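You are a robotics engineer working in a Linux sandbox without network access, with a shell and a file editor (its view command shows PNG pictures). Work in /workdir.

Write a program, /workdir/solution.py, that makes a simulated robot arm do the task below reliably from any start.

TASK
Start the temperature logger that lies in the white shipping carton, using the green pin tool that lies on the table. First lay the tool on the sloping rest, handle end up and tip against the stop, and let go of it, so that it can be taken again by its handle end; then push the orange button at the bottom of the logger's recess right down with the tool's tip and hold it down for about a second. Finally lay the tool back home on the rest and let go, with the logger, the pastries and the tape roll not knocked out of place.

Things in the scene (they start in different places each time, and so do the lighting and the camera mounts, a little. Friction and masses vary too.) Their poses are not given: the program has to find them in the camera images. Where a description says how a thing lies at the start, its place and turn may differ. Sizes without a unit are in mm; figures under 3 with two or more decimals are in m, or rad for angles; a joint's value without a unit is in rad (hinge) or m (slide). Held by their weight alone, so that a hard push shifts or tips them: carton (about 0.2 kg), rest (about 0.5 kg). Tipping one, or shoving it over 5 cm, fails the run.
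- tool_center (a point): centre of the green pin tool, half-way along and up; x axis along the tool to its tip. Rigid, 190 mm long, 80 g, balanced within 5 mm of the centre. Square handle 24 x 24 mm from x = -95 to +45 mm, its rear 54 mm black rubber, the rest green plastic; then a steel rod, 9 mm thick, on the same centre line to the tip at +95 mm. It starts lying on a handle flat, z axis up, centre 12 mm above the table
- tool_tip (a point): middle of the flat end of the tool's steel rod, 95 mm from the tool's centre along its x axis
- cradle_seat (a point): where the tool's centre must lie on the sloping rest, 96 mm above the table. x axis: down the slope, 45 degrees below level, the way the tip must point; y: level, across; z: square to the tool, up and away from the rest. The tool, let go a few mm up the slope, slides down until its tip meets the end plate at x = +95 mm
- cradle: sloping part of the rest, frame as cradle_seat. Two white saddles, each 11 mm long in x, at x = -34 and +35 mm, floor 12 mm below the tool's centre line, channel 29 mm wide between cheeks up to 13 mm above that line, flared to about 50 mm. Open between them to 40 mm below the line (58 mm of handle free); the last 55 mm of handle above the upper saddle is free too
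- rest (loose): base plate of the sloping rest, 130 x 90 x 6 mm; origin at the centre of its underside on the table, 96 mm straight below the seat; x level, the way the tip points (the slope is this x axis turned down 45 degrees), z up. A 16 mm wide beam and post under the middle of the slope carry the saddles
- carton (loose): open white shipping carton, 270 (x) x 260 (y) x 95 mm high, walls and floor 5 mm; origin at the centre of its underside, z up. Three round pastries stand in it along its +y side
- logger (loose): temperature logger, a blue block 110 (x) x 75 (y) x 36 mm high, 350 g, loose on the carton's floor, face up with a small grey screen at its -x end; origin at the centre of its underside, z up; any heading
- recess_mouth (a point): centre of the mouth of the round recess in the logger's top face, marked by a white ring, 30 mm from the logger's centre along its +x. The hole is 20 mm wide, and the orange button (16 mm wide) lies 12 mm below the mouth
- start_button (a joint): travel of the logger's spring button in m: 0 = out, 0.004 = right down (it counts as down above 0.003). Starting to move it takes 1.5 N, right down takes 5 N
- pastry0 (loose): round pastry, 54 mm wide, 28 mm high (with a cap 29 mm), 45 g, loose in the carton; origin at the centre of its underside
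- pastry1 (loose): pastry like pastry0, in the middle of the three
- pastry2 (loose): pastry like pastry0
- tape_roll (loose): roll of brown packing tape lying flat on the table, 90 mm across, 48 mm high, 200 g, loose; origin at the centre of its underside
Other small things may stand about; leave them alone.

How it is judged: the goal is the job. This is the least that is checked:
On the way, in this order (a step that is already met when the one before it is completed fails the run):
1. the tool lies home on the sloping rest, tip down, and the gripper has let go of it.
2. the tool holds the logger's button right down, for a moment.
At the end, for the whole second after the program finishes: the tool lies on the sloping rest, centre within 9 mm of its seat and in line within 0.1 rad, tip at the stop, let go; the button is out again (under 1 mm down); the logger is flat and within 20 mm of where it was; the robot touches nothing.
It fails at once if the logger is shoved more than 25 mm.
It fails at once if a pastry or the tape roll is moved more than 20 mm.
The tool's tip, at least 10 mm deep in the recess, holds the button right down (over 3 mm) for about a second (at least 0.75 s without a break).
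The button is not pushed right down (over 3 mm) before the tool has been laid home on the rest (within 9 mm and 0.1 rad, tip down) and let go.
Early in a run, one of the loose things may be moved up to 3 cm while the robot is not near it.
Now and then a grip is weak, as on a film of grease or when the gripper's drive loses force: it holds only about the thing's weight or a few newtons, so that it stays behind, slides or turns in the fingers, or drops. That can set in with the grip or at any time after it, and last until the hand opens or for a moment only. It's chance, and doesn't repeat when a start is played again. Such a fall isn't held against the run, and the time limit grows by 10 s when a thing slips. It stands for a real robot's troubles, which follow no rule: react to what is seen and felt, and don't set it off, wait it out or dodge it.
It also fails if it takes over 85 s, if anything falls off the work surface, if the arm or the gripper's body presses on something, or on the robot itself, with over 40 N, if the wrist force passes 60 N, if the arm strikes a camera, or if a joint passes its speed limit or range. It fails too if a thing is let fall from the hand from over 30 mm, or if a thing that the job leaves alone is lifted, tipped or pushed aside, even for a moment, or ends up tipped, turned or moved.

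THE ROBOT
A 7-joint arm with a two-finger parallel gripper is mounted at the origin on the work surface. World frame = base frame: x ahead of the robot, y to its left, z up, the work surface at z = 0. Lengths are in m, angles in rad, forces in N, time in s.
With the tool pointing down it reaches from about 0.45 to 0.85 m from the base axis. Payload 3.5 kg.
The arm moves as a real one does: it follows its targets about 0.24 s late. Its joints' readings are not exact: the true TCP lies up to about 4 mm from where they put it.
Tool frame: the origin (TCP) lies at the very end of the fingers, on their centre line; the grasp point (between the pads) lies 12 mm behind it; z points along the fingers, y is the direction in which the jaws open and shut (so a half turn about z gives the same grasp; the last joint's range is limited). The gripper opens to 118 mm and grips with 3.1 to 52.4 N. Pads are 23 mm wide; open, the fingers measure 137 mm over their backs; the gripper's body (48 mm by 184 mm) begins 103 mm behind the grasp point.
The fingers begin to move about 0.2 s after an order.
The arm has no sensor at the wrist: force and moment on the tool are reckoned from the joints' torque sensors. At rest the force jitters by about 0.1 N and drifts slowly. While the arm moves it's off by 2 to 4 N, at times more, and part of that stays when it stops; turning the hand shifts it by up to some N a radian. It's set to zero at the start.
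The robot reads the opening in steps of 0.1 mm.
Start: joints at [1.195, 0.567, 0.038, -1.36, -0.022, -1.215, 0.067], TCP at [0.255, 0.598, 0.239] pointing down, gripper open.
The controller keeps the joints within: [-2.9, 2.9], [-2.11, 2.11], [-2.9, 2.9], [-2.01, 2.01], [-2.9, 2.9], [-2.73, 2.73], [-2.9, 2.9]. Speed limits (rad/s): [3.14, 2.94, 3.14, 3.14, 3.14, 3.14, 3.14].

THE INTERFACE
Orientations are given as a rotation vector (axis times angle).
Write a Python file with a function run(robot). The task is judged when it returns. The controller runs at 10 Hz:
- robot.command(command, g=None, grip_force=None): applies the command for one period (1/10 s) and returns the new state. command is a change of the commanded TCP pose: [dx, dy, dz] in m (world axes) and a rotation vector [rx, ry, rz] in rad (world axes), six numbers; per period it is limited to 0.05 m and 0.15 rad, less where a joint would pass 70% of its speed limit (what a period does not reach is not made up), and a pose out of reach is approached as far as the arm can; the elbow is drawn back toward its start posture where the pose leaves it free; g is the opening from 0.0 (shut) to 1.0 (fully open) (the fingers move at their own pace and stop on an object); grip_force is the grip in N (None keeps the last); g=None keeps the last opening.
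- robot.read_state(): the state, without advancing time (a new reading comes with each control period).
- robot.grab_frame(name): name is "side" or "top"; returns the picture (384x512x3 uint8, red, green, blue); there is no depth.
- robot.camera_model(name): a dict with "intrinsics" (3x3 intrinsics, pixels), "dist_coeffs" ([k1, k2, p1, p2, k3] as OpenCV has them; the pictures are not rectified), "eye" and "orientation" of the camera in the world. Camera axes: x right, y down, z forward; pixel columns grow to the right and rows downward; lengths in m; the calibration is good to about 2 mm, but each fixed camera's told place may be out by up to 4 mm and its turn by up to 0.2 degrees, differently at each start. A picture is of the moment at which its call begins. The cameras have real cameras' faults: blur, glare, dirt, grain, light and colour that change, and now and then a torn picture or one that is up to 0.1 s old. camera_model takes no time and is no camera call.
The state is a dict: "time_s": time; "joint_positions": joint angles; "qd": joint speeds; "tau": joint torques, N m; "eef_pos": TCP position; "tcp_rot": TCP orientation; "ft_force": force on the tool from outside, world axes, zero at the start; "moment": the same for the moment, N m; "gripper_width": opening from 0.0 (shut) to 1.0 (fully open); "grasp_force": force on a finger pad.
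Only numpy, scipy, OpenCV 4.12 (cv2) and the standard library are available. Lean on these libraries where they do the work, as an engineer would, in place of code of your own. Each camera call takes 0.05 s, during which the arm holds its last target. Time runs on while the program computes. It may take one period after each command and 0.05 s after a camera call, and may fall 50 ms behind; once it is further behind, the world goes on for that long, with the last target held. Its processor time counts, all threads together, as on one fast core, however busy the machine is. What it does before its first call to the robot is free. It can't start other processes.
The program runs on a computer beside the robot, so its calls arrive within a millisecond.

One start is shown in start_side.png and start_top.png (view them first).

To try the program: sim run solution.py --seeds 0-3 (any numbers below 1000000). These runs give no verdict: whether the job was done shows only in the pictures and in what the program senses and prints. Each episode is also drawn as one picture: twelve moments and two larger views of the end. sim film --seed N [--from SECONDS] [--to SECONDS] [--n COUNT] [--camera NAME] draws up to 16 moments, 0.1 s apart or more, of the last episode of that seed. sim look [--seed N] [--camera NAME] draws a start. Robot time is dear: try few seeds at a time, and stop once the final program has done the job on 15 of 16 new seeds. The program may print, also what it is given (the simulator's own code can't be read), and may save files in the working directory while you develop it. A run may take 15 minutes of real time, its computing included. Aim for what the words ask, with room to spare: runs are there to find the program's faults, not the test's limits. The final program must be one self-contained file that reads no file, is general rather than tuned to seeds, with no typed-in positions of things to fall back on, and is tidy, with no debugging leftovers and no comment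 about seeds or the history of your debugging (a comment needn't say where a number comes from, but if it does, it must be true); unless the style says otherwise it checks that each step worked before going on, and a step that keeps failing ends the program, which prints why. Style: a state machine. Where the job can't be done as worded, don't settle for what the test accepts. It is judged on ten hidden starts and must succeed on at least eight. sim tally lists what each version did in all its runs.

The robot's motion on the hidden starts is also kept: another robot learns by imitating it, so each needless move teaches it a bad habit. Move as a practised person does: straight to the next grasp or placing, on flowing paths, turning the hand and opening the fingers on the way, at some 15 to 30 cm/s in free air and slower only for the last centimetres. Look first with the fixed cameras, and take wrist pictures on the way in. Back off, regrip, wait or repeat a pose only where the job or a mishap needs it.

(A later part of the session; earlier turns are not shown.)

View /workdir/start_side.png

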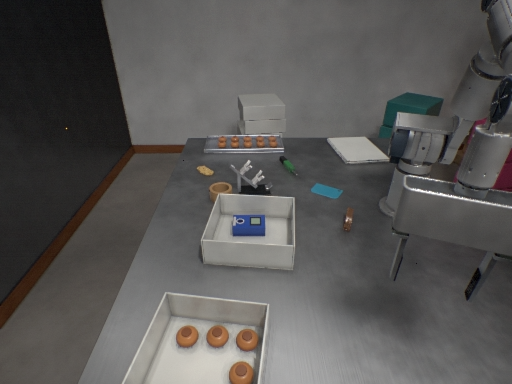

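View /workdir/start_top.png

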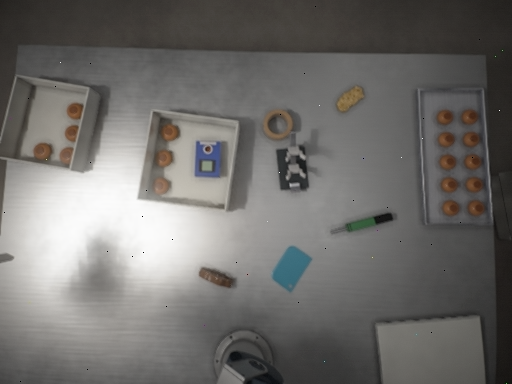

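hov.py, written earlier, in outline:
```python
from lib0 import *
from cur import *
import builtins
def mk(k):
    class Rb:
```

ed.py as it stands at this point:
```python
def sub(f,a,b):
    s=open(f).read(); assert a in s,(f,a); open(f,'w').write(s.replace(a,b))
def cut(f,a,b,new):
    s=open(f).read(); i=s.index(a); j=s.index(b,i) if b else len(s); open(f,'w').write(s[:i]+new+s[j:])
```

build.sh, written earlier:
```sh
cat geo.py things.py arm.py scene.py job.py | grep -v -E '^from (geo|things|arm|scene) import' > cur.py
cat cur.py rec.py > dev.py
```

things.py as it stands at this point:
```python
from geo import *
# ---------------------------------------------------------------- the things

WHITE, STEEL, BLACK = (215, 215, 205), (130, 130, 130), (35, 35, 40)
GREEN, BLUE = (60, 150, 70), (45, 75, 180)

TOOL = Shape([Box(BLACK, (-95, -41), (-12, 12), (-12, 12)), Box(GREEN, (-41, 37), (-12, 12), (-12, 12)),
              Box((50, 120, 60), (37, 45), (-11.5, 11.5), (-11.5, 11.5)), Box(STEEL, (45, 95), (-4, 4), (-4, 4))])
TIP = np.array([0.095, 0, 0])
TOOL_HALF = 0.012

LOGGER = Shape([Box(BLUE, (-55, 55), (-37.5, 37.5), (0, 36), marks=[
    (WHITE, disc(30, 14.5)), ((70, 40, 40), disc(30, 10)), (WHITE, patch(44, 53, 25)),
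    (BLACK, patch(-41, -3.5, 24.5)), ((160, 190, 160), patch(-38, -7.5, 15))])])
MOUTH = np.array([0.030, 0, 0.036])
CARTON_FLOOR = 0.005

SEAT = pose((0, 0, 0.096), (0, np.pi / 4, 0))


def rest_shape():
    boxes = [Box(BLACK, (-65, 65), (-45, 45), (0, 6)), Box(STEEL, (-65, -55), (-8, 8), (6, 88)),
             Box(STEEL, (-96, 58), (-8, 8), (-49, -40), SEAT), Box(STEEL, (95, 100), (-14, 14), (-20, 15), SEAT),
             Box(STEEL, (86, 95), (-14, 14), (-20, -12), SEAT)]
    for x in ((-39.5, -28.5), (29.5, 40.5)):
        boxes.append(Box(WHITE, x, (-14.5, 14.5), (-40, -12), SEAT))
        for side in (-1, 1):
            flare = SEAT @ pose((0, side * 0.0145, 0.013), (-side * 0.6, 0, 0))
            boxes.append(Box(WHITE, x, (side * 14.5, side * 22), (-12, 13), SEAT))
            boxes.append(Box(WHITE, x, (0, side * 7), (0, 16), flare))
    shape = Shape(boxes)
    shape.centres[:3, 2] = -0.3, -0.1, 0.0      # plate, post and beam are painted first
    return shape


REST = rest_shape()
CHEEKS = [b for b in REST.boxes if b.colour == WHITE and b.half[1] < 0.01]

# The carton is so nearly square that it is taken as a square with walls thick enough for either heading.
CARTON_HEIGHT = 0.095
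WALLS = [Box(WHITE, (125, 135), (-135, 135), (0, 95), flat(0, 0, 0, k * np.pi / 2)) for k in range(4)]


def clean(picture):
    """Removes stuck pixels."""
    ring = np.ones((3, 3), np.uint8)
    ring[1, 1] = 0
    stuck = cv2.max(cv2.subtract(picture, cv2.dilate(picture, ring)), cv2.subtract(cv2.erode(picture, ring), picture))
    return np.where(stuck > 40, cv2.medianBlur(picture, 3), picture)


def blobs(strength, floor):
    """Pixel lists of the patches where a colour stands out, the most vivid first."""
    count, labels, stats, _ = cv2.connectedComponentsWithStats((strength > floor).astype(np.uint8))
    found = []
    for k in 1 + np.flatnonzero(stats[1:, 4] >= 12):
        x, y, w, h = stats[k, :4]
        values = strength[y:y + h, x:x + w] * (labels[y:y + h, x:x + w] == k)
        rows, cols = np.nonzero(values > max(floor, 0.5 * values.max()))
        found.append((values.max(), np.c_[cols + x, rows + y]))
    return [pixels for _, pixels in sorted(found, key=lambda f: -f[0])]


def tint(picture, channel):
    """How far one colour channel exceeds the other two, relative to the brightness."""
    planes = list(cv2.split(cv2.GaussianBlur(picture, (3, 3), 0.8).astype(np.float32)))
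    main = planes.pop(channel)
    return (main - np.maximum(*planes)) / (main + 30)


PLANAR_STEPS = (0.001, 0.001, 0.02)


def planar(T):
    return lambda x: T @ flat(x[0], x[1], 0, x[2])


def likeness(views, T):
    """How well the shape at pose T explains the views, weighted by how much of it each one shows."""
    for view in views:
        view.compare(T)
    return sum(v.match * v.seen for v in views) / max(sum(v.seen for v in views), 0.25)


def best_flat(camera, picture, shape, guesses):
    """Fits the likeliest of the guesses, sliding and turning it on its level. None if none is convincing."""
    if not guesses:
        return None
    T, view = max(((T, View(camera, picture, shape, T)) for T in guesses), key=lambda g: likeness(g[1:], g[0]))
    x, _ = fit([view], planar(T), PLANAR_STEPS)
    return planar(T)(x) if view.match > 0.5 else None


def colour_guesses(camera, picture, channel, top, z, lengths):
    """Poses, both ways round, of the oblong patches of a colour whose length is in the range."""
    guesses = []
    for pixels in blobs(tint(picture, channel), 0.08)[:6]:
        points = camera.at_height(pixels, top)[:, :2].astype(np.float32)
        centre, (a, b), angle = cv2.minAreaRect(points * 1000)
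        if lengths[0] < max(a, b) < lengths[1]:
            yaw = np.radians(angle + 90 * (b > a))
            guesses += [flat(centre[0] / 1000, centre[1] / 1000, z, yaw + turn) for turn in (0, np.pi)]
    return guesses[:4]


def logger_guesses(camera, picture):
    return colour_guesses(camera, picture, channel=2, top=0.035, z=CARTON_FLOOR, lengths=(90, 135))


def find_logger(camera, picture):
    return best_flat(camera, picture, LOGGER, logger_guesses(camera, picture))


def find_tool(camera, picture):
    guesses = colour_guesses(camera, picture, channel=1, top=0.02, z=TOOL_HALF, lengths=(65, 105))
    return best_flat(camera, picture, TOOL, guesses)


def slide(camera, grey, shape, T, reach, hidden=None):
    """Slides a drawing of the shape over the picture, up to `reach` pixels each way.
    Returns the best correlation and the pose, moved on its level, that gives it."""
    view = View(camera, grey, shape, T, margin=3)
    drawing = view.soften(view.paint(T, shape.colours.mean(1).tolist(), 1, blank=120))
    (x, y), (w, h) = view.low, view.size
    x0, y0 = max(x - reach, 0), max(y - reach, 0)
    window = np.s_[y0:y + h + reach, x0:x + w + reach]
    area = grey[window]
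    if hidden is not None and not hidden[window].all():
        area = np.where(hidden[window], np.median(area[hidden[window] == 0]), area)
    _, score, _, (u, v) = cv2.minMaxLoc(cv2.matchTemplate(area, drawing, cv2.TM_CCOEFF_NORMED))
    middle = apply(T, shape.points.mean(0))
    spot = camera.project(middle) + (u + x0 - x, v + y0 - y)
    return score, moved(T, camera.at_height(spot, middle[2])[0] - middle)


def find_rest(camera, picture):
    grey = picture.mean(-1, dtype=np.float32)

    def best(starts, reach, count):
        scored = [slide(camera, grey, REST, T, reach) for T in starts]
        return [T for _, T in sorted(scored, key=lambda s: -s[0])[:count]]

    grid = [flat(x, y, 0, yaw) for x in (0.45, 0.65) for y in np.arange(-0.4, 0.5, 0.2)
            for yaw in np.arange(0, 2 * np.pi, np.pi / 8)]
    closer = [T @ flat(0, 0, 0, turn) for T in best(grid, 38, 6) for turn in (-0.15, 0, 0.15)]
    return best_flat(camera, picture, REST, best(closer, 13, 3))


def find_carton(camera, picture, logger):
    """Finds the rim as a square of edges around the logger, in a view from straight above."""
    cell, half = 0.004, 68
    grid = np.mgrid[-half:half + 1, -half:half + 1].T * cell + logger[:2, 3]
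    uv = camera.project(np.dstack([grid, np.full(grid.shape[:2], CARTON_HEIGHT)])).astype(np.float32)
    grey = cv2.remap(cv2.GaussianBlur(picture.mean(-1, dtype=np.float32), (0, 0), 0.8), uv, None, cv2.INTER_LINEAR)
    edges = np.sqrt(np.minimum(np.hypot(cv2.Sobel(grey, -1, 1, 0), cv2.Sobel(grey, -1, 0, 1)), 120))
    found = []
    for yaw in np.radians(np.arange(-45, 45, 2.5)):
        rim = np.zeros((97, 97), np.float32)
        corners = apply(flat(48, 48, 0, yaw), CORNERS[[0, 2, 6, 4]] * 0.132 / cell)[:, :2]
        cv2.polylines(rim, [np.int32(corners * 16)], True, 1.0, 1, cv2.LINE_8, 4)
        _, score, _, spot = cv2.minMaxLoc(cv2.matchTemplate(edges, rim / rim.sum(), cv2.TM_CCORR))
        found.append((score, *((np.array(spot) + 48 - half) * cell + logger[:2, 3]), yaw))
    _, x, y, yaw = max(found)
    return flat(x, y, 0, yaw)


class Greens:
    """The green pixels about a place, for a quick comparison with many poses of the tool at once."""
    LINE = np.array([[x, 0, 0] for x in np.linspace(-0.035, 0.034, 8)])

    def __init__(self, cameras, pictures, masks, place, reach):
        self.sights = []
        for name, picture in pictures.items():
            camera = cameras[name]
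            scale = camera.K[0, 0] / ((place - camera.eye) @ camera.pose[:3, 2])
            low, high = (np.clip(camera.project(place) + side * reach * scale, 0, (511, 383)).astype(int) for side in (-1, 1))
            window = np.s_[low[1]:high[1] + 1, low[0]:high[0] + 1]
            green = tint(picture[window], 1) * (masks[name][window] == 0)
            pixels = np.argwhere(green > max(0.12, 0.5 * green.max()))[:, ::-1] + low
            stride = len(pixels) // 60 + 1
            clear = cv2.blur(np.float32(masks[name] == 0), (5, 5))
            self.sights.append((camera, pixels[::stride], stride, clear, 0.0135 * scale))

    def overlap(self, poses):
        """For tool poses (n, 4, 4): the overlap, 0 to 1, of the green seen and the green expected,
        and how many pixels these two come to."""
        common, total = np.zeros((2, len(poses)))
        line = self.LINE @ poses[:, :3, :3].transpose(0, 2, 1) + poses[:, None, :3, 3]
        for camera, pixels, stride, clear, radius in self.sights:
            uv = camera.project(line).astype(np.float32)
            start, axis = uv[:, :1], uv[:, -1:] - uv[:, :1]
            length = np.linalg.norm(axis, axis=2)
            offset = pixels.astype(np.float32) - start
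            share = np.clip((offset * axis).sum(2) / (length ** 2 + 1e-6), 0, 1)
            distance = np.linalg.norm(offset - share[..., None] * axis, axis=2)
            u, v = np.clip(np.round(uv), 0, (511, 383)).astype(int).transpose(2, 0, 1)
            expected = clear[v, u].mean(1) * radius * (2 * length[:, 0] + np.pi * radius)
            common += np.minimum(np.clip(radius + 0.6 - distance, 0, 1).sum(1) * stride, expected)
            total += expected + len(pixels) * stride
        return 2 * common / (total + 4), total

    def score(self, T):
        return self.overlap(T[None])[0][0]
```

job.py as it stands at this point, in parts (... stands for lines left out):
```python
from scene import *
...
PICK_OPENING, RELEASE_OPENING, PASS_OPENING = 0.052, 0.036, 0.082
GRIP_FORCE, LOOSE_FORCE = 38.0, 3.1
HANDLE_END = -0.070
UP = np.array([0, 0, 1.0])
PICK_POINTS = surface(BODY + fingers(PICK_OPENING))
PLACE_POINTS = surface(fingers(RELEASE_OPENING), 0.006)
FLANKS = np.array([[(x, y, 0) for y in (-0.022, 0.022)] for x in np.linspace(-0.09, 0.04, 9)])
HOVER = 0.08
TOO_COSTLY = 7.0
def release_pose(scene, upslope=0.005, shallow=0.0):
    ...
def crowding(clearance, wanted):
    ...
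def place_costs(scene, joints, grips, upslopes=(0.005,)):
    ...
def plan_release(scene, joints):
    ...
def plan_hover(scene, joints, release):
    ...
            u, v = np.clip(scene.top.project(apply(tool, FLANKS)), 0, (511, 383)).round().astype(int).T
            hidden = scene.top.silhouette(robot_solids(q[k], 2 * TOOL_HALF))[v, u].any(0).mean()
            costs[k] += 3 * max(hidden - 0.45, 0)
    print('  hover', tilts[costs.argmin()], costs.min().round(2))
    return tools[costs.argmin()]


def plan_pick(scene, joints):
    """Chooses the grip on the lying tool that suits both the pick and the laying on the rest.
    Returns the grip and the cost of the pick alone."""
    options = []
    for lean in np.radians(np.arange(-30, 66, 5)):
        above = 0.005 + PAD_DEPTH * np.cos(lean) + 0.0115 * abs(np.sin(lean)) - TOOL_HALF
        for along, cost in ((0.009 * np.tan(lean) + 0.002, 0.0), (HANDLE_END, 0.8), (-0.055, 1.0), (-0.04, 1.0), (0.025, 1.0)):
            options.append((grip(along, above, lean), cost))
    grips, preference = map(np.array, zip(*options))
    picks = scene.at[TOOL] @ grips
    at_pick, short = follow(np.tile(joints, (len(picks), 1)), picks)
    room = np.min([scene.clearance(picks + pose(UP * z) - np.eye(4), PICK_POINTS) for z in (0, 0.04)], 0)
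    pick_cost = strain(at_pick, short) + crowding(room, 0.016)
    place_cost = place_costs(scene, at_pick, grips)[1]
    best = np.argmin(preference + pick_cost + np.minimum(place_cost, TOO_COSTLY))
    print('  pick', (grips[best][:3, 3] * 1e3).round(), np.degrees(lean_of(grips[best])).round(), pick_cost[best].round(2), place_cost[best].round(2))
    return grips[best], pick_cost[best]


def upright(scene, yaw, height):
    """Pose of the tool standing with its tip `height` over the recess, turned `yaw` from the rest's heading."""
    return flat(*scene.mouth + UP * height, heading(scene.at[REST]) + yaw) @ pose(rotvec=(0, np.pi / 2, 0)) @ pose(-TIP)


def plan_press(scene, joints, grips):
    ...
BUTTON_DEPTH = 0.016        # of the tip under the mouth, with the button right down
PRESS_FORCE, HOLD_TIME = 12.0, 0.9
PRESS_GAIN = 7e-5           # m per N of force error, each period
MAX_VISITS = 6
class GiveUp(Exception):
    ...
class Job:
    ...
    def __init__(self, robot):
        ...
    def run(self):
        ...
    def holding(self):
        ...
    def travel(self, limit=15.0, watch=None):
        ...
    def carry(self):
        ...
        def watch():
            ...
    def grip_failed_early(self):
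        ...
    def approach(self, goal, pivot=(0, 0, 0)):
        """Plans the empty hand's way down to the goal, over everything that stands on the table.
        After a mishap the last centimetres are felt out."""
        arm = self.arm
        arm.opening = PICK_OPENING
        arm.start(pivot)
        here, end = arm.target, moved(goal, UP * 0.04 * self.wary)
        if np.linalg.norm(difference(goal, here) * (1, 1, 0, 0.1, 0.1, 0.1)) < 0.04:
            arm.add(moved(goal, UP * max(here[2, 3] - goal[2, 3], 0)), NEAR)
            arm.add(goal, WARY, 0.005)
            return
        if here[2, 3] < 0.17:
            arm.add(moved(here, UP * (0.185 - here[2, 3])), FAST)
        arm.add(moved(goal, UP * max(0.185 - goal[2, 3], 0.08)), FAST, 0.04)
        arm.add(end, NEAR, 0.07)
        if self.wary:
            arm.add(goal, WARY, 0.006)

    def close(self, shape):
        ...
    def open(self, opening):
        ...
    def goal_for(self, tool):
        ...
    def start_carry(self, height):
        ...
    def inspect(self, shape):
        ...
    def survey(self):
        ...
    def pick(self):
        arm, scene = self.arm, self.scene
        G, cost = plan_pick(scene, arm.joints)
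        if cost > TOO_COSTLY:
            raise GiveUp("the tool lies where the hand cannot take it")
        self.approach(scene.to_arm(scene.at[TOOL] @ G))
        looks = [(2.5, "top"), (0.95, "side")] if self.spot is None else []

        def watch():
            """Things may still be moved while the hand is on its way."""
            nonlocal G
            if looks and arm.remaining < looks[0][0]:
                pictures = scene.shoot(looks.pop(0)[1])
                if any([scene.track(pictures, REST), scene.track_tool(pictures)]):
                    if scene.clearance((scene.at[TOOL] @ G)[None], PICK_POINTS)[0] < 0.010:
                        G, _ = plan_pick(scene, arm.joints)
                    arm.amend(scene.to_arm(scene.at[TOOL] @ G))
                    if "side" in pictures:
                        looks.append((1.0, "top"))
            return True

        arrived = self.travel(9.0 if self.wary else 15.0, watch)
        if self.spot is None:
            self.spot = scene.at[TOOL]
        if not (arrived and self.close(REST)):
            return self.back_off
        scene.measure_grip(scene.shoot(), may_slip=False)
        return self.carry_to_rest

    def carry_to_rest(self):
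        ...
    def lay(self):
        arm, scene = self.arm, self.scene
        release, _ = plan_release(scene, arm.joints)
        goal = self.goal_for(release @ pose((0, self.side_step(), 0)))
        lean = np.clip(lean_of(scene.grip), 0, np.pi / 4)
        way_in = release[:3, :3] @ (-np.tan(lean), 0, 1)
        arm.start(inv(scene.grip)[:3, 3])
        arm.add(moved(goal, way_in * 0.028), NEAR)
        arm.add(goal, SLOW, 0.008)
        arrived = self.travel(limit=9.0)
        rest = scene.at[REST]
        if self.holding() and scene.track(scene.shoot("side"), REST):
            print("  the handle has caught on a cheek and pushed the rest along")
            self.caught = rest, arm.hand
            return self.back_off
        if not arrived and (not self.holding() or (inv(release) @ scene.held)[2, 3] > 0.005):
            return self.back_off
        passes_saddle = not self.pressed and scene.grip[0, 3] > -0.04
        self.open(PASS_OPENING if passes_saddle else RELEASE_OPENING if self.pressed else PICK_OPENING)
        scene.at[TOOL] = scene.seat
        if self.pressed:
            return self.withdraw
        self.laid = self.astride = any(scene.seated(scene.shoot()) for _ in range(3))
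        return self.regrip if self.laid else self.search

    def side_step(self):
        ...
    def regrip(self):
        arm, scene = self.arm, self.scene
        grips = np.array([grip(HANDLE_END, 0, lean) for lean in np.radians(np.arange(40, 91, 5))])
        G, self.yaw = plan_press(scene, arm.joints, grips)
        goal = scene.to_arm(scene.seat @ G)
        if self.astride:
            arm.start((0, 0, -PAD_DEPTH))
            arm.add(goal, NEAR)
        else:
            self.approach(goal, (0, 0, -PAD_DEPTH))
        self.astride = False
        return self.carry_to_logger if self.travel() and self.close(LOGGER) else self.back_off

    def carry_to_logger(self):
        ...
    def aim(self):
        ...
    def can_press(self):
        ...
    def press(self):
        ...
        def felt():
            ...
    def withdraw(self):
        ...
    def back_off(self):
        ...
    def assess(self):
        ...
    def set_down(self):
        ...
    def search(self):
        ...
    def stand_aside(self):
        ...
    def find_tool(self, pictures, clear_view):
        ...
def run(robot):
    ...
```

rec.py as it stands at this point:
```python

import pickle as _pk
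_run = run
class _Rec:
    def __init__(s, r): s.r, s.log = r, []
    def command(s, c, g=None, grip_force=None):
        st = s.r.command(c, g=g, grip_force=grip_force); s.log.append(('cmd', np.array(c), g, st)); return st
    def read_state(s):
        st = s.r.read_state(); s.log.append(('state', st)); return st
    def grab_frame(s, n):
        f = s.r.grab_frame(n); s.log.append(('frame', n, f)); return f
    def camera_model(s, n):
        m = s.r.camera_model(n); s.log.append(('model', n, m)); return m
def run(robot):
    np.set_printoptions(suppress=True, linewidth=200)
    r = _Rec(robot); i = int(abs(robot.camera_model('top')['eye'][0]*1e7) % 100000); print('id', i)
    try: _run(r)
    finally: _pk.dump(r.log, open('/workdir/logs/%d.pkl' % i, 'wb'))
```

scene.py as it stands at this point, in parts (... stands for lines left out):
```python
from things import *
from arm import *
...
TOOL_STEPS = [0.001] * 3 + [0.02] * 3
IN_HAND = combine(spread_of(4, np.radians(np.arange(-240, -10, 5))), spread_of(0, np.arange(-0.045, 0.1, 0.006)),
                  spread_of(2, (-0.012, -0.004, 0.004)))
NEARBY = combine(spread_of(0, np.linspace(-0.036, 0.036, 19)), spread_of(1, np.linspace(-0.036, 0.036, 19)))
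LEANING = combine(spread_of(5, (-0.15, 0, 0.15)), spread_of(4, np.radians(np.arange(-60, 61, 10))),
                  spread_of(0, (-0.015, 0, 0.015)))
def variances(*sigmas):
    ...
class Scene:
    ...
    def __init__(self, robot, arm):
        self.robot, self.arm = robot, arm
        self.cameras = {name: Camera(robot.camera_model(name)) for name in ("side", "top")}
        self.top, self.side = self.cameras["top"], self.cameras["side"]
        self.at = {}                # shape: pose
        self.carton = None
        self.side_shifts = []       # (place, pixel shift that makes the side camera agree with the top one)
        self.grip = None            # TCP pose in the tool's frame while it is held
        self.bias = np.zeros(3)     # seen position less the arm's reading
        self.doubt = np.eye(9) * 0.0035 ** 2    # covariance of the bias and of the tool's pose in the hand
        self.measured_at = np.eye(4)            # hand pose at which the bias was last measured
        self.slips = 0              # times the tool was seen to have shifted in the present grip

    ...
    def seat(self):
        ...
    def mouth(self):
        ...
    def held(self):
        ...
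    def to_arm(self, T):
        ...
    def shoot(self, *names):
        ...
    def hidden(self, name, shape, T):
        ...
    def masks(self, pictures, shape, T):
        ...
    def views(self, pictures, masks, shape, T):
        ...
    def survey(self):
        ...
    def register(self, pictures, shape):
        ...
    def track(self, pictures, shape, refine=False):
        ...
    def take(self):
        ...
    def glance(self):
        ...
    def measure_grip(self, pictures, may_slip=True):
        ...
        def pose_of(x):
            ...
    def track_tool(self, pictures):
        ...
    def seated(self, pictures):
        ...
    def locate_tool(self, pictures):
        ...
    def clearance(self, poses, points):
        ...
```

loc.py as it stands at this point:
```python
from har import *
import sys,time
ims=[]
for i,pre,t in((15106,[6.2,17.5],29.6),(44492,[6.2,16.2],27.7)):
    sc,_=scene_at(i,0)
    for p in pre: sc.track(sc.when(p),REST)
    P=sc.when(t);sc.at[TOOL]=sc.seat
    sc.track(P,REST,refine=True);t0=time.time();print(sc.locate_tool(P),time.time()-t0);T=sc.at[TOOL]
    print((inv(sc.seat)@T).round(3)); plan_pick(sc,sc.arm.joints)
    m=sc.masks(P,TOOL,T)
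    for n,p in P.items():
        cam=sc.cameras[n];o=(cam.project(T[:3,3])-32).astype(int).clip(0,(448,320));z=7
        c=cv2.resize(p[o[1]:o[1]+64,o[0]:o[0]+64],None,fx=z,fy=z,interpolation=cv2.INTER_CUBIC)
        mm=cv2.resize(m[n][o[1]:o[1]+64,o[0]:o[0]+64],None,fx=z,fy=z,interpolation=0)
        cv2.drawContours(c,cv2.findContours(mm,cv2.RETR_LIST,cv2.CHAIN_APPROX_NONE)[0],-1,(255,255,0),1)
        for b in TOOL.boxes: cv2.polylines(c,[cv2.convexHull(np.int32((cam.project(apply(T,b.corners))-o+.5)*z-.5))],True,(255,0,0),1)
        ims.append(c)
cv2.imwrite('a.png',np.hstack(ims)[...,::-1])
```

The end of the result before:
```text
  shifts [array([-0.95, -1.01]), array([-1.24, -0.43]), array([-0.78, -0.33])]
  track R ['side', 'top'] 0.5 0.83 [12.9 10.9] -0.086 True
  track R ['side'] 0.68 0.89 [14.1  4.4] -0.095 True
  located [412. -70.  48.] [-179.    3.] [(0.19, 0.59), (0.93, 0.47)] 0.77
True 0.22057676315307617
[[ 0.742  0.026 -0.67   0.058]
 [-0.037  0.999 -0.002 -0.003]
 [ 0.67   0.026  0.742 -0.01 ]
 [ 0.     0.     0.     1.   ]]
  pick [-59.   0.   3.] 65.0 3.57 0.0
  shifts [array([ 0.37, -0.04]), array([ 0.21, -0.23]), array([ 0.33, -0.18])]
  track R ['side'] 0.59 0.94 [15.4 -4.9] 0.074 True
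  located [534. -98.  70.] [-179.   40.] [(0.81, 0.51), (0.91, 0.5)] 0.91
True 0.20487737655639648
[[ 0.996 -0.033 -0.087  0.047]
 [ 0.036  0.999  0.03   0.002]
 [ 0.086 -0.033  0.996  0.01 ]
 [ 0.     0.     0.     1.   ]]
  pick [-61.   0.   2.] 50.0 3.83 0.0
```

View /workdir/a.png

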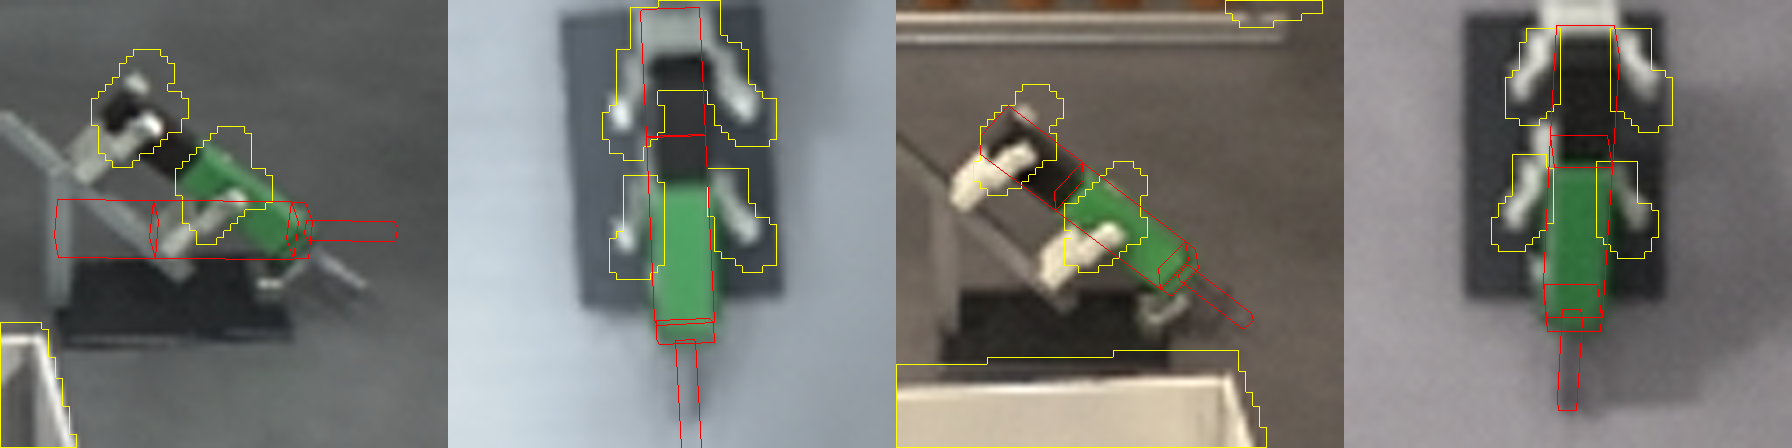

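```bash
cd /workdir && export OPENBLAS_NUM_THREADS=1 && cat > rs.py <<'E'
from hov import *
def shape(lip,ang,ln,th,cw):
    boxes = REST.boxes[:5]
    for x in ((-39.5, -28.5), (29.5, 40.5)):
        boxes.append(Box(WHITE, x, (-14.5, 14.5), (-40, -12), SEAT))
        for side in (-1, 1):
            flare = SEAT @ pose((0, side * 0.0145, lip/1e3), (-side * ang, 0, 0))
            boxes.append(Box(WHITE, x, (side * 14.5, side * (14.5+cw)), (-12, lip), SEAT))
            boxes.append(Box(WHITE, x, (0, side * th), (0, ln), flare))
    s = Shape(boxes); s.centres[:3, 2] = -0.3, -0.1, 0.0
    return s
D=[]
for k in range(0,20,2):
    d=load(k);sc=mk(k);T=R[k][1];sc.side.shift=np.zeros(2)
    top=clean(np.median(d['top'],0).astype('uint8'));side=clean(np.median(d['side'],0).astype('uint8'))
    m=sc.side.silhouette([apply(sc.carton,w.corners) for w in WALLS])
    pixel = sc.side.pose[:3, :2] * np.linalg.norm(T[:3, 3] - sc.side.eye) / sc.side.K[0, 0]
    x,_=fit([View(sc.side,side,REST,T,m)],lambda x:moved(T,pixel@x),(.4,.4),variances(2,2))
    D+=[(sc.top,top,T,None),(sc.side,side,moved(T,pixel@x),m)]
def err(p):
    S=shape(*p);e=[]
    for cam,im,T,m in D:
        v=View(cam,im,S,T,m);v.compare(T);e.append(-np.log(np.abs(np.linalg.det(v.whiten))))
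    return np.mean(e[::2]),np.mean(e[1::2])
for p in [(13,.6,16,7,7.5),(2,.76,15,5,5),(2,.6,18,5,5),(2,.6,18,7,7.5),(6,.6,16,5,5),(6,.6,16,7,7),(10,.6,16,5,5),(13,.6,16,5,5),(13,.76,12,5,5),(2,.5,24,5,5),(6,.5,22,5,5),(10,.5,22,4,4)]:
    print(p,np.round(err(p),3).tolist())
ims=[]
for cam,im,T,m in D[:8]:
    o=(cam.project(apply(T,(0,0,.08)))-25).astype(int);z=9
    c=cv2.resize(im[o[1]:o[1]+50,o[0]:o[0]+50],None,fx=z,fy=z,interpolation=cv2.INTER_CUBIC)
    for b in CHEEKS: cv2.polylines(c,[cv2.convexHull(np.int32((cam.project(apply(T,b.corners))-o+.5)*z-.5))],True,(255,0,0),1)
    ims.append(c)
cv2.imwrite('a.png',np.vstack([np.hstack(ims[::2]),np.hstack(ims[1::2])])[...,::-1])
E
python rs.py
```

View /workdir/a.png

```text
(13, 0.6, 16, 7, 7.5) [5.373, 5.374]
(2, 0.76, 15, 5, 5) [5.266, 5.341]
(2, 0.6, 18, 5, 5) [5.206, 5.272]
(2, 0.6, 18, 7, 7.5) [5.149, 5.269]
(6, 0.6, 16, 5, 5) [5.323, 5.315]
(6, 0.6, 16, 7, 7) [5.202, 5.297]
(10, 0.6, 16, 5, 5) [5.443, 5.371]
(13, 0.6, 16, 5, 5) [5.494, 5.399]
(13, 0.76, 12, 5, 5) [5.487, 5.374]
(2, 0.5, 24, 5, 5) [5.294, 5.358]
(6, 0.5, 22, 5, 5) [5.401, 5.394]
(10, 0.5, 22, 4, 4) [5.537, 5.444]
```

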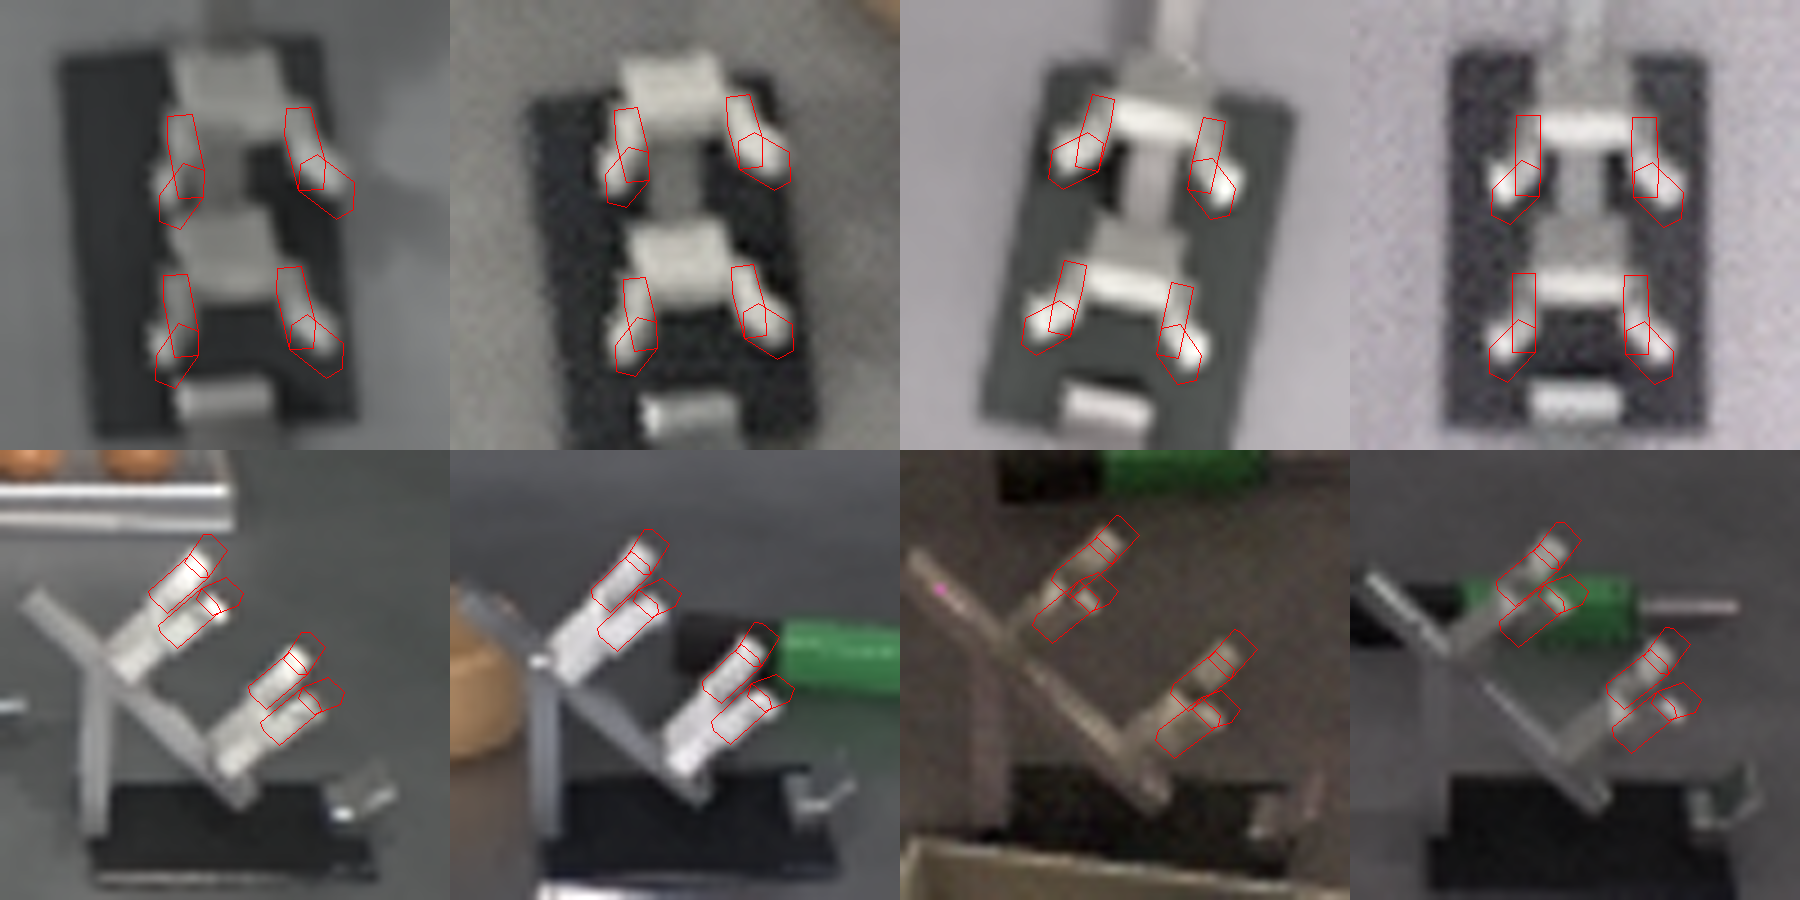

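```bash
cd /workdir && export OPENBLAS_NUM_THREADS=1 && python - <<'E'
s=open('rs.py').read().split('for p in [')[0]
exec(s)
p=np.array([2,.6,18,7,7.5]);best=sum(err(p))
for it in range(4):
  for i,st in enumerate((2,.08,2,1,1)):
    for sg in(-1,1):
        q=p.copy();q[i]+=sg*st;e=sum(err(q))
        if e<best-.002:best,p=e,q
  print(p.round(2).tolist(),best)
S=shape(*p)
for cam,im,T,m in D[::2]:
    x,_=fit([View(cam,im,S,T)],planar(T),PLANAR_STEPS);print((x*1e3).round(1))
E
```

```text
[2.0, 0.52, 18.0, 7.0, 7.5] 10.411849639765675
[2.0, 0.52, 18.0, 7.0, 7.5] 10.411849639765675
[2.0, 0.52, 18.0, 7.0, 7.5] 10.411849639765675
[2.0, 0.52, 18.0, 7.0, 7.5] 10.411849639765675
[0.2 0.3 2.9]
[ 0.8 -0.1 -1.1]
[-0.2  0.2  3.3]
[-0.   0.1  0.8]
[-0.3  0.1 -0.2]
[-0.   0.2  1.9]
[0.4 0.1 2.6]
[ 1.1  0.2 -1.2]
[ 0.7 -0.1 -5.9]
[ 0.4 -0.1 -1.4]
```

```bash
cd /workdir && export OPENBLAS_NUM_THREADS=1 && python - <<'E'
from ed import *
sub('things.py','(0, side * 0.0145, 0.013), (-side * 0.6, 0, 0)','(0, side * 0.0145, 0.002), (-side * 0.55, 0, 0)')
sub('things.py','(-12, 13), SEAT','(-12, 2), SEAT')
sub('things.py','(0, side * 7), (0, 16)','(0, side * 7), (0, 18)')
cut('things.py','            green = tint(picture[window], 1)','            self.sights.append','''            green = tint(picture[window], 1)
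            green = green > max(0.12, 0.5 * green.max())
            pixels = np.argwhere(green)[:, ::-1] + low
            stride = len(pixels) // 60 + 1
            clear = np.float32(masks[name] == 0)
            clear[window][green] = 1
            clear = cv2.blur(clear, (5, 5))
''')
sub('job.py','way_in * 0.028','way_in * 0.026')
E
sh build.sh; python loc.py; cat > rec.py <<'E'

import pickle as _pk, os as _os
_run = run
class _Rec:
    """faults: (grip number, delay after closing, kind, duration)"""
    def __init__(s, r, faults): s.r, s.log, s.faults, s.n, s.t0, s.g, s.f, s.t = r, [], faults, 0, 0, 1, 38., 0
    def command(s, c, g=None, grip_force=None):
        if g is not None:
            if g == 0 and s.g > 0: s.n += 1; s.t0 = s.t
            s.g = g
        s.f = grip_force or s.f
        kind = next((k for n, d, k, dur in s.faults if n == s.n and s.g == 0 and d <= s.t - s.t0 < d + dur), None)
        if kind in ('weak', 'grease'): grip_force = 3.1
        if kind == 'drop': g = 0.026 / .118
        st = s.r.command(c, g=g, grip_force=grip_force); s.t = st['time_s']; s.kind = kind
        st = s.fake(st); s.log.append(('cmd', np.array(c), g, st)); return st
    kind = None
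    def fake(s, st):
        if s.kind == 'grease' and st['grasp_force'] > 1: st = dict(st, grasp_force=38.)
        return st
    def read_state(s):
        st = s.fake(s.r.read_state()); s.log.append(('state', st)); return st
    def grab_frame(s, n):
        f = s.r.grab_frame(n); s.log.append(('frame', n, f)); return f
    def camera_model(s, n):
        m = s.r.camera_model(n); s.log.append(('model', n, m)); return m
def run(robot):
    np.set_printoptions(suppress=True, linewidth=200)
    i = int(abs(robot.camera_model('top')['eye'][0]*1e7) % 100000)
    faults = eval(open('/workdir/faults.txt').read()).get(i, [])
    r = _Rec(robot, faults); print('id', i, faults)
    try: _run(r)
    finally: _pk.dump(r.log, open('/workdir/logs/%d.pkl' % i, 'wb'))
E
echo '{}' > faults.txt; sh build.sh; mkdir -p old; cp logs/* old/; python - <<'E'
from hov import *
for k in range(20):
    d=load(k);cam=Camera(d['top_m']);T=find_rest(cam,clean(np.sort(d['top'][:3],0)[1]));print((difference(T,R[k][1])*1e3).round(1)[[0,1,5]],end='')
E
```

```text
  shifts [array([-0.95, -1.01]), array([-1.11, -0.45]), array([-0.73, -0.34])]
  track R ['side', 'top'] 0.5 0.91 [12.7 10.8] -0.084 True
  track R ['side'] 0.69 0.89 [14.3  4.7] -0.092 True
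  located [407. -70.  69.] [179.  38.] [(0.85, 0.46), (0.96, 0.54)] 0.9
True 0.246809720993042
[[ 0.99   0.058 -0.131  0.047]
 [-0.065  0.997 -0.05  -0.002]
 [ 0.128  0.058  0.99   0.009]
 [ 0.     0.     0.     1.   ]]
  pick [-59.   0.   3.] 65.0 5.67 0.0
  shifts [array([ 0.37, -0.04]), array([ 0.12, -0.2 ]), array([ 0.24, -0.22])]
  track R ['side'] 0.61 0.94 [15.2 -5.1] 0.076 True
  located [534. -97.  70.] [-179.   40.] [(0.82, 0.55), (0.91, 0.52)] 0.9
True 0.21372127532958984
[[ 0.996 -0.033 -0.083  0.047]
 [ 0.036  0.999  0.03   0.002]
 [ 0.082 -0.033  0.996  0.01 ]
 [ 0.     0.     0.     1.   ]]
  pick [17.  0.  0.] 40.0 4.69 0.33
[-0.2 -0.3  2.2][ 0.5 -0.   1.7][-0.9 -0.1 -1.4][-0.6 -0.1  4.2][ 0.2 -0.2  2.3][-0.  -0.2  3.4][ 0.2  0.1 -0.1][-2.  -0.4  7.2][ 0.1 -0.1  0.7][-0.8 -0.1 -1.9][ 0.1 -0.2  0.3][ 0.8  0.  -3.5][-0.6 -0.4  4.7][-0.  -0.1  0.3][-1.2 -0.1 -3.2][-0.7 -0.2  1.1][-0.8  0.2 -8.3][ 0.4  0.1 -1.8][-0.4  0.3 -2.9][-0.1  0.1 -2.7]
```

```bash
cd /workdir && export OPENBLAS_NUM_THREADS=1 && python - <<'E'
from ed import *
cut('job.py','def plan_pick','def upright','''def plan_pick(scene, joints, openings=(PICK_OPENING,)):
    """Chooses the grip on the lying tool that suits both the pick and the laying on the rest.
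    Returns the grip, the opening to come in with, and the cost of the pick alone."""
    options = []
    for lean in np.radians(np.arange(-30, 66, 5)):
        above = 0.005 + PAD_DEPTH * np.cos(lean) + 0.0115 * abs(np.sin(lean)) - TOOL_HALF
        middle = 0.009 * np.tan(lean) + 0.002
        for along, cost in ((middle, 0.0), (HANDLE_END, 0.8), (-0.055, 1.0), (-0.04, 1.0), (0.025, 1.0)):
            options.append((grip(along, above, lean), cost))
    grips, preference = map(np.array, zip(*options))
    picks = scene.at[TOOL] @ grips

    def room(points, rise):
        return np.minimum(scene.clearance(picks, points), scene.clearance(pose(UP * rise) @ picks, points))

    way_in = np.array([crowding(room(surface(BODY + fingers(o)), 0.04), 0.016) + 20 * abs(o - PICK_OPENING)
                       for o in openings])
    at_pick, short = follow(np.tile(joints, (len(picks), 1)), picks)
    pick_cost = strain(at_pick, short) + way_in.min(0) + crowding(room(PLACE_POINTS, 0.015), 0.006)
    for place in scene.blocked:
        pick_cost += 3 * (np.linalg.norm(picks[:, :2, 3] - place[:2], axis=1) < 0.02)
    place_cost = place_costs(scene, at_pick, grips)[1]
    best = np.argmin(preference + 1.5 * pick_cost + np.minimum(place_cost, TOO_COSTLY))
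    print('  pick', (grips[best][:3, 3] * 1e3).round(), np.degrees(lean_of(grips[best])).round(), pick_cost[best].round(2), place_cost[best].round(2), openings[way_in[:, best].argmin()])
    return grips[best], openings[way_in[:, best].argmin()], pick_cost[best]


''')
sub('job.py','preference + 1.5 * pick_cost','preference + pick_cost')
sub('scene.py','        self.side_shifts = []','        self.blocked = []           # places where the fingers met something unseen\n        self.side_shifts = []')
sub('job.py','''        G, cost = plan_pick(scene, arm.joints)
''','''        openings = (0.04, PICK_OPENING, PASS_OPENING) if self.wary else (PICK_OPENING,)
        G, arm.opening, cost = plan_pick(scene, arm.joints, openings)
''')
sub('job.py','G, _ = plan_pick(scene, arm.joints)','G = plan_pick(scene, arm.joints)[0]')
sub('job.py','''        arm.opening = PICK_OPENING
        arm.start(pivot)''','''        arm.start(pivot)''')
sub('job.py','''            self.spot = scene.at[TOOL]
''','''            self.spot = scene.at[TOOL]
        elif not arrived:
            scene.blocked.append(arm.hand[:3, 3])
''')
sub('job.py','''        else:
            self.approach(goal, (0, 0, -PAD_DEPTH))''','''        else:
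            arm.opening = PICK_OPENING
            self.approach(goal, (0, 0, -PAD_DEPTH))''')
sub('loc.py','plan_pick(sc,sc.arm.joints)','plan_pick(sc,sc.arm.joints,(.04,.052,.082))')
E
sh build.sh; python loc.py | grep pick; sim run dev.py --seeds 1,3,4
```

```text
  pick [25.  0.  2.] 55.0 4.87 3.32 0.082
  pick [19.  0.  1.] 45.0 2.8 0.39 0.082
seed 1: ran (29.37 s, 1.62 s of it while the program computed)
  peaks (forces smoothed over 0.04 s; joint_speed as a share of its limit): {'wrist_N': 26.99, 'joint_speed': 0.31}
  printed:
    id 15106 []
      0.0 s  survey
      shifts [array([-0.95, -1.01]), array([-1.11, -0.45]), array([-0.73, -0.34])]
      0.2 s  pick
      pick [-62.   0.   1.] 45.0 0.73 1.3 0.052
      track T ['top'] 0.89 0.89 458.0 [ 1. -4.]
         -> [ 0.3 -0.1] -0.0 0.89 False
      track T ['side'] 0.36 0.94 130.0 [-12. -30.]
         -> [ -9.8 -23.5] -0.02 0.88 True
      track T ['top'] 0.85 0.9 216.0 [4. 1.]
         -> [1.9 5.2] -0.0 0.9 True
      track R ['side', 'top'] 0.89 0.89 [-0.1 -0.1] -0.003 False
      held [-3.3 -0.5 -0.2  0.5 -0.1 -0.   0.6 -0.4 -1.1] [-3.3 -0.5 -0.2  0.5 -0.1 -0.   0.6 -0.4 -1.1] [0.6 2.3 3.7] [(0.67, 0.68), (0.88, 0.84)] surp 0.9 dice 0.85 0.89
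      6.4 s  carry_to_rest
      hover [ 0.2  -0.25] 0.33
      held [ -1.1   5.7  -2.3 -13.2  -0.1   2.8  -0.4  16.3  -0.2] [-0.7  6.5  1.7 -9.8 -0.  -0.3 -1.9  3.9 -0.1] [0.7 0.6 1.6] [(0.79, 0.67), (0.82, 0.5)] surp 31.7 dice 0.84 0.87
      the tool has shifted in the fingers
     10.3 s  carry_to_rest
      hover [ 0.2  -0.25] 0.35
      held [-0.1 -0.1  0.8 -1.8 -0.   0.3 -0.3  1.4 -1.2] [-0.1  0.   1.1 -0.9 -0.  -0.4 -0.3  1.4 -1.3] [0.6 0.5 1.2] [(0.8, 0.64), (0.82, 0.47)] surp 3.8 dice 0.89 0.88
     11.2 s  lay
      seated [ 3.  -0.5  0.7 -0.1 20.4  1.2] [(0.9, 0.16)] 0.87
     13.5 s  regrip
      press 90.0 20.0 0.36
      track L ['side', 'top'] 0.91 0.91 [-0.1 -0.2] 0.001 False
     15.3 s  carry_to_logger
     18.7 s  aim
      held [-0.1 -0.5 -0.1  1.3  0.  -0.7  0.6 17.4  0.3] [ 0.  -0.5  0.1  1.4  0.  -0.5  0.6  9.   1. ] [0.5 0.9 1.1] [(0.79, 0.65), (0.78, 0.57)] surp 2.1 dice 0.63 0.63
     18.8 s  press
      contact [  0.5   0.  -14.8] [-1.3 -1.1 12.8]
      track R ['side', 'top'] 0.91 0.91 [-0.5 -0. ] -0.001 False
      hold [14, 14, 14, 14, 14, 14, 13] [  0.6   0.  -14.8]
     22.1 s  carry_to_rest
      hover [0. 0.] 0.0
      held [-0.3  0.1  0.4 -1.1 -0.1  1.1 -0.2 -2.  -0.3] [-0.3  0.1  1.5 -0.3 -0.1  0.2 -0.3 -1.4 -0.2] [0.7 0.6 1.1] [(0.79, 0.61), (0.91, 0.62)] surp 1.1 dice 0.83 0.83
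     25.2 s  lay
     27.0 s  withdraw
      seated [ 0.5 -1.1  0.2 -1.4 13.1 -0.7] [(0.92, 0.36), (0.92, 0.8)] 0.88
seed 3: ran (42.47 s, 2.67 s of it while the program computed)
  peaks (forces smoothed over 0.04 s; joint_speed as a share of its limit): {'wrist_N': 50.09, 'joint_speed': 0.42}
  printed:
    id 44492 []
      0.0 s  survey
      shifts [array([ 0.37, -0.04]), array([ 0.12, -0.2 ]), array([ 0.24, -0.22])]
      0.2 s  pick
      pick [17.  0.  0.] 40.0 0.39 0.48 0.052
      track T ['top'] 0.88 0.92 510.0 [ 3. -5.]
         -> [ 0.1 -0. ] -0.0 0.88 False
      track T ['side'] 0.48 0.85 65.0 [-15.   7.]
         -> [-20.    0.1] -0.01 0.83 True
      track T ['top'] 0.0 0.0 0.0 [0. 0.]
      track R ['side'] 0.95 0.95 [ 0.  -0.1] -0.002 False
      held [-0.9 -1.9 -0.   0.3 -0.  -0.  -0.1  2.7 -0.3] [-0.9 -1.9 -0.   0.3 -0.  -0.  -0.1  2.7 -0.3] [2.1 2.1 3.7] [(0.73, 0.3)] surp 0.4 dice 0.86 0.9
      6.2 s  carry_to_rest
      hover [0.   0.15] 0.4
      held [ -0.6   1.6   1.5  -1.8  -0.    1.6  -0.1 -14.6   1.6] [-0.9  1.7  1.7 -1.7 -0.   0.8 -0.3 -5.8  1.7] [0.9 0.7 1.5] [(0.78, 0.75), (0.45, 0.55)] surp 3.6 dice 0.82 0.81
      9.2 s  lay
      bumped into something: [-4.6  4.4 43.8] N
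      seated [-8.6 -3.8  1.7  2.   5.8 33.1] [(0.64, 0.43), (-0.39, 0.3)] 0.82
      seated [-8.6 -3.1  1.1  0.3  6.5 37.8] [(0.58, 0.43), (-0.41, 0.3)] 0.84
      seated [-8.9 -3.3  1.2  0.3  7.3 33.9] [(0.66, 0.43), (-0.39, 0.31)] 0.89
     11.9 s  search
      seated [-9.1 -4.   1.4  0.4  6.5 34. ] [(0.59, 0.44), (-0.43, 0.3)] 0.91
     12.2 s  stand_aside
      track R ['side'] 0.92 0.92 [-2.1 -0.7] -0.022 False
      seated [-11.4  -0.1   2.7  -0.    0.6  67.4] [(0.87, 0.62), (0.82, 0.91)] 0.91
      located [566. -92. 108.] [-178.   45.] [(0.87, 0.63), (0.9, 0.21)] 0.93
     14.9 s  pick
      pick [-59.   0.   3.] 65.0 0.0 0.0 0.052
      track R ['side'] 0.93 0.92 [-2.2 -0.6] -0.028 False
      held [-0.4 -0.1  0.2 -1.1  0.   0.2 -0.4  2.6 -0.1] [-0.4 -0.1  0.2 -1.1  0.   0.2 -0.4  2.6 -0.1] [1.  1.  1.5] [(0.84, 0.31)] surp 0.5 dice 0.97 0.97
     19.4 s  carry_to_rest
      hover [0.2 0. ] 0.2
      held [ -0.5  -2.4   0.2  -1.6   0.2  -3.8  -0.3 -16.8   0.6] [ 0.2 -2.5 -0.4 -1.4  0.2 -1.8 -0.9 -8.5  0.4] [0.6 0.6 1.1] [(0.82, 0.67), (0.86, 0.52)] surp 19.2 dice 0.89 0.89
     21.0 s  lay
      seated [ -0.6   0.4   1.2  -0.6 -23.9  -1.7] [(0.7, 0.31)] 0.91
     23.1 s  regrip
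      press 70.0 -60.0 0.31
      track L ['side', 'top'] 0.83 0.83 [-0.1 -0. ] 0.006 False
     23.8 s  carry_to_logger
     27.1 s  aim
      held [ 1.2  0.7 -0.4 -1.6 -0.  -1.8  0.6 -1.2 -0.1] [ 1.4  0.2  0.1 -1.2 -0.1 -1.2 -0.2 -2.1 -0.5] [0.5 1.  1.1] [(0.84, 0.63), (0.57, 0.3)] surp 3.0 dice 0.82 0.83
     27.2 s  press
      contact [  0.6  -0.5 -15.1] [-0.8  3.1 12.7]
      track R ['top'] 0.82 0.92 [ 2.9 -1.5] 0.007 False
      hold [18, 20, 20, 21, 22, 22, 23] [  1.2  -1.2 -15.6]
     30.6 s  carry_to_rest
      hover [0.2 0. ] 0.2
      held [ -1.6  -2.1   0.4  -0.8  -0.1   1.4  -0.5 -36.8  -1.8] [-1.8 -2.   0.8 -1.1 -0.2  0.7 -0.4 -9.6 -2.4] [0.7 0.4 0.8] [(0.82, 0.65), (0.88, 0.58)] surp 7.5 dice 0.88 0.87
     33.9 s  lay
      track R ['side'] 0.72 0.92 [ 9.7 -1. ] -0.075 True
      the handle has caught on a cheek and pushed the rest along
     35.5 s  back_off
     36.0 s  assess
      held [-0.  -0.1  0.1  0.3  0.   0.5 -0.3 -5.9 -0.2] [-0.1 -0.1  0.3  0.2 -0.   0.1 -0.4 -1.6 -0.2] [0.7 0.6 0.8] [(0.81, 0.53)] surp 0.4 dice 0.93 0.92
     36.5 s  carry_to_rest
      hover [0.2  0.15] 0.25
      held [ -0.2   0.5   0.2  -1.   -0.1  -0.5  -0.7 -15.1  -0.3] [ 0.1  0.4  0.1 -0.7 -0.1 -0.3 -0.7 -5.2 -0.5] [0.6 0.4 0.8] [(0.8, 0.63), (0.92, 0.52)] surp 2.9 dice 0.85 0.86
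     38.2 s  lay
      sidestep -1.0 -1.5
     40.2 s  withdraw
      seated [ 0.5  1.3  1.   0.1  2.3 -8.2] [(0.82, 0.61)] 0.88
seed 4: ran (26.95 s, 1.45 s of it while the program computed)
  peaks (forces smoothed over 0.04 s; joint_speed as a share of its limit): {'wrist_N': 19.08, 'joint_speed': 0.43}
  printed:
    id 21565 []
      0.0 s  survey
      shifts [array([-0.86,  0.9 ]), array([-1.23,  1.19]), array([-1.24,  1.17])]
      0.2 s  pick
      pick [17.  0.  0.] 40.0 0.0 0.28 0.052
      track T ['top'] 0.9 0.9 490.0 [0. 0.]
         -> [0. 0.] 0.0 0.9 False
      track T ['side'] 0.73 0.89 214.0 [-6. 11.]
         -> [-7.1 16.2] -0.01 0.85 True
      track T ['top'] 0.91 0.91 224.0 [0. 0.]
         -> [-2.3 -0.9] -0.0 0.92 False
      track R ['side'] 0.77 0.77 [0.1 0.2] 0.015 False
      held [-1.   0.1 -0.4  0.2 -0.  -0.  -0.3  2.3 -0.9] [-1.   0.1 -0.4  0.2 -0.  -0.  -0.3  2.3 -0.9] [1.2 0.7 3.6] [(0.7, 0.7), (0.83, 0.32)] surp 0.3 dice 0.82 0.82
      6.2 s  carry_to_rest
      hover [0.   0.15] 0.32
      glance [0.65 0.57 0.22] [ 81. 104. 137.]
      glance [0.56 0.58 0.58] [104. 100. 100.]
      held [ 1.4 -2.9  0.4 -2.1 -0.   5.1  0.6 14.5 -0.2] [ 1.  -2.8  1.  -1.3 -0.1  4.2  0.3  7.8 -1.3] [0.8 0.6 1.2] [(0.65, 0.74), (0.66, 0.54)] surp 11.4 dice 0.72 0.76
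      track R ['side'] 0.78 0.78 [0.2 0.8] 0.015 False
      9.4 s  lay
      track R ['side'] 0.79 0.78 [-0.7  1. ] 0.041 False
      seated [ 0.4  0.2  1.  -0.7 15.9 -3.7] [(0.81, 0.39), (0.94, 0.26)] 0.83
     11.7 s  regrip
      press 70.0 -40.0 0.25
      track L ['side', 'top'] 0.82 0.82 [-0.   0.1] -0.0 False
     13.3 s  carry_to_logger
     16.4 s  aim
      held [  0.6  -0.    0.3  -1.6  -0.   -0.8  -0.2 -23.9  -0. ] [ 0.7 -0.2  0.7 -1.3 -0.  -0.6 -0.2 -9.1  0.3] [0.8 1.1 1.4] [(0.75, 0.58), (0.6, 0.28)] surp 3.0 dice 0.82 0.8
     16.5 s  press
      contact [  0.4  -0.2 -16.4] [-0.5  0.3  9.3]
      track R ['side', 'top'] 0.85 0.85 [ 0.1 -0. ] 0.001 False
      hold [13, 13, 13, 13, 13, 13, 13, 13] [  1.1  -0.7 -16.6]
     20.0 s  carry_to_rest
      hover [0.2 0. ] 0.2
      glance [0.58 0.61 0.6 ] [383. 387. 386.]
      held [-0.1  0.6 -0.2  0.5 -0.1  1.3 -1.1 18.2  0.8] [-0.2  0.8  0.6  1.  -0.   0.5 -0.9  9.4  1.2] [0.6 0.5 1. ] [(0.45, 0.67), (0.88, 0.59)] surp 3.7 dice 0.85 0.88
      track R ['side'] 0.72 0.72 [0.2 0.4] -0.0 False
     22.7 s  lay
      track R ['side'] 0.78 0.78 [0.  1.4] 0.016 False
     24.7 s  withdraw
      seated [-0.9 -0.5  1.4 -1.  24.8  4.5] [(0.61, 0.61)] 0.87
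seed 1 drawn, picture: /workdir/pics/film_36_1.png
seed 3 drawn, picture: /workdir/pics/film_36_3.png
seed 4 drawn, picture: /workdir/pics/film_36_4.png
3 run
```

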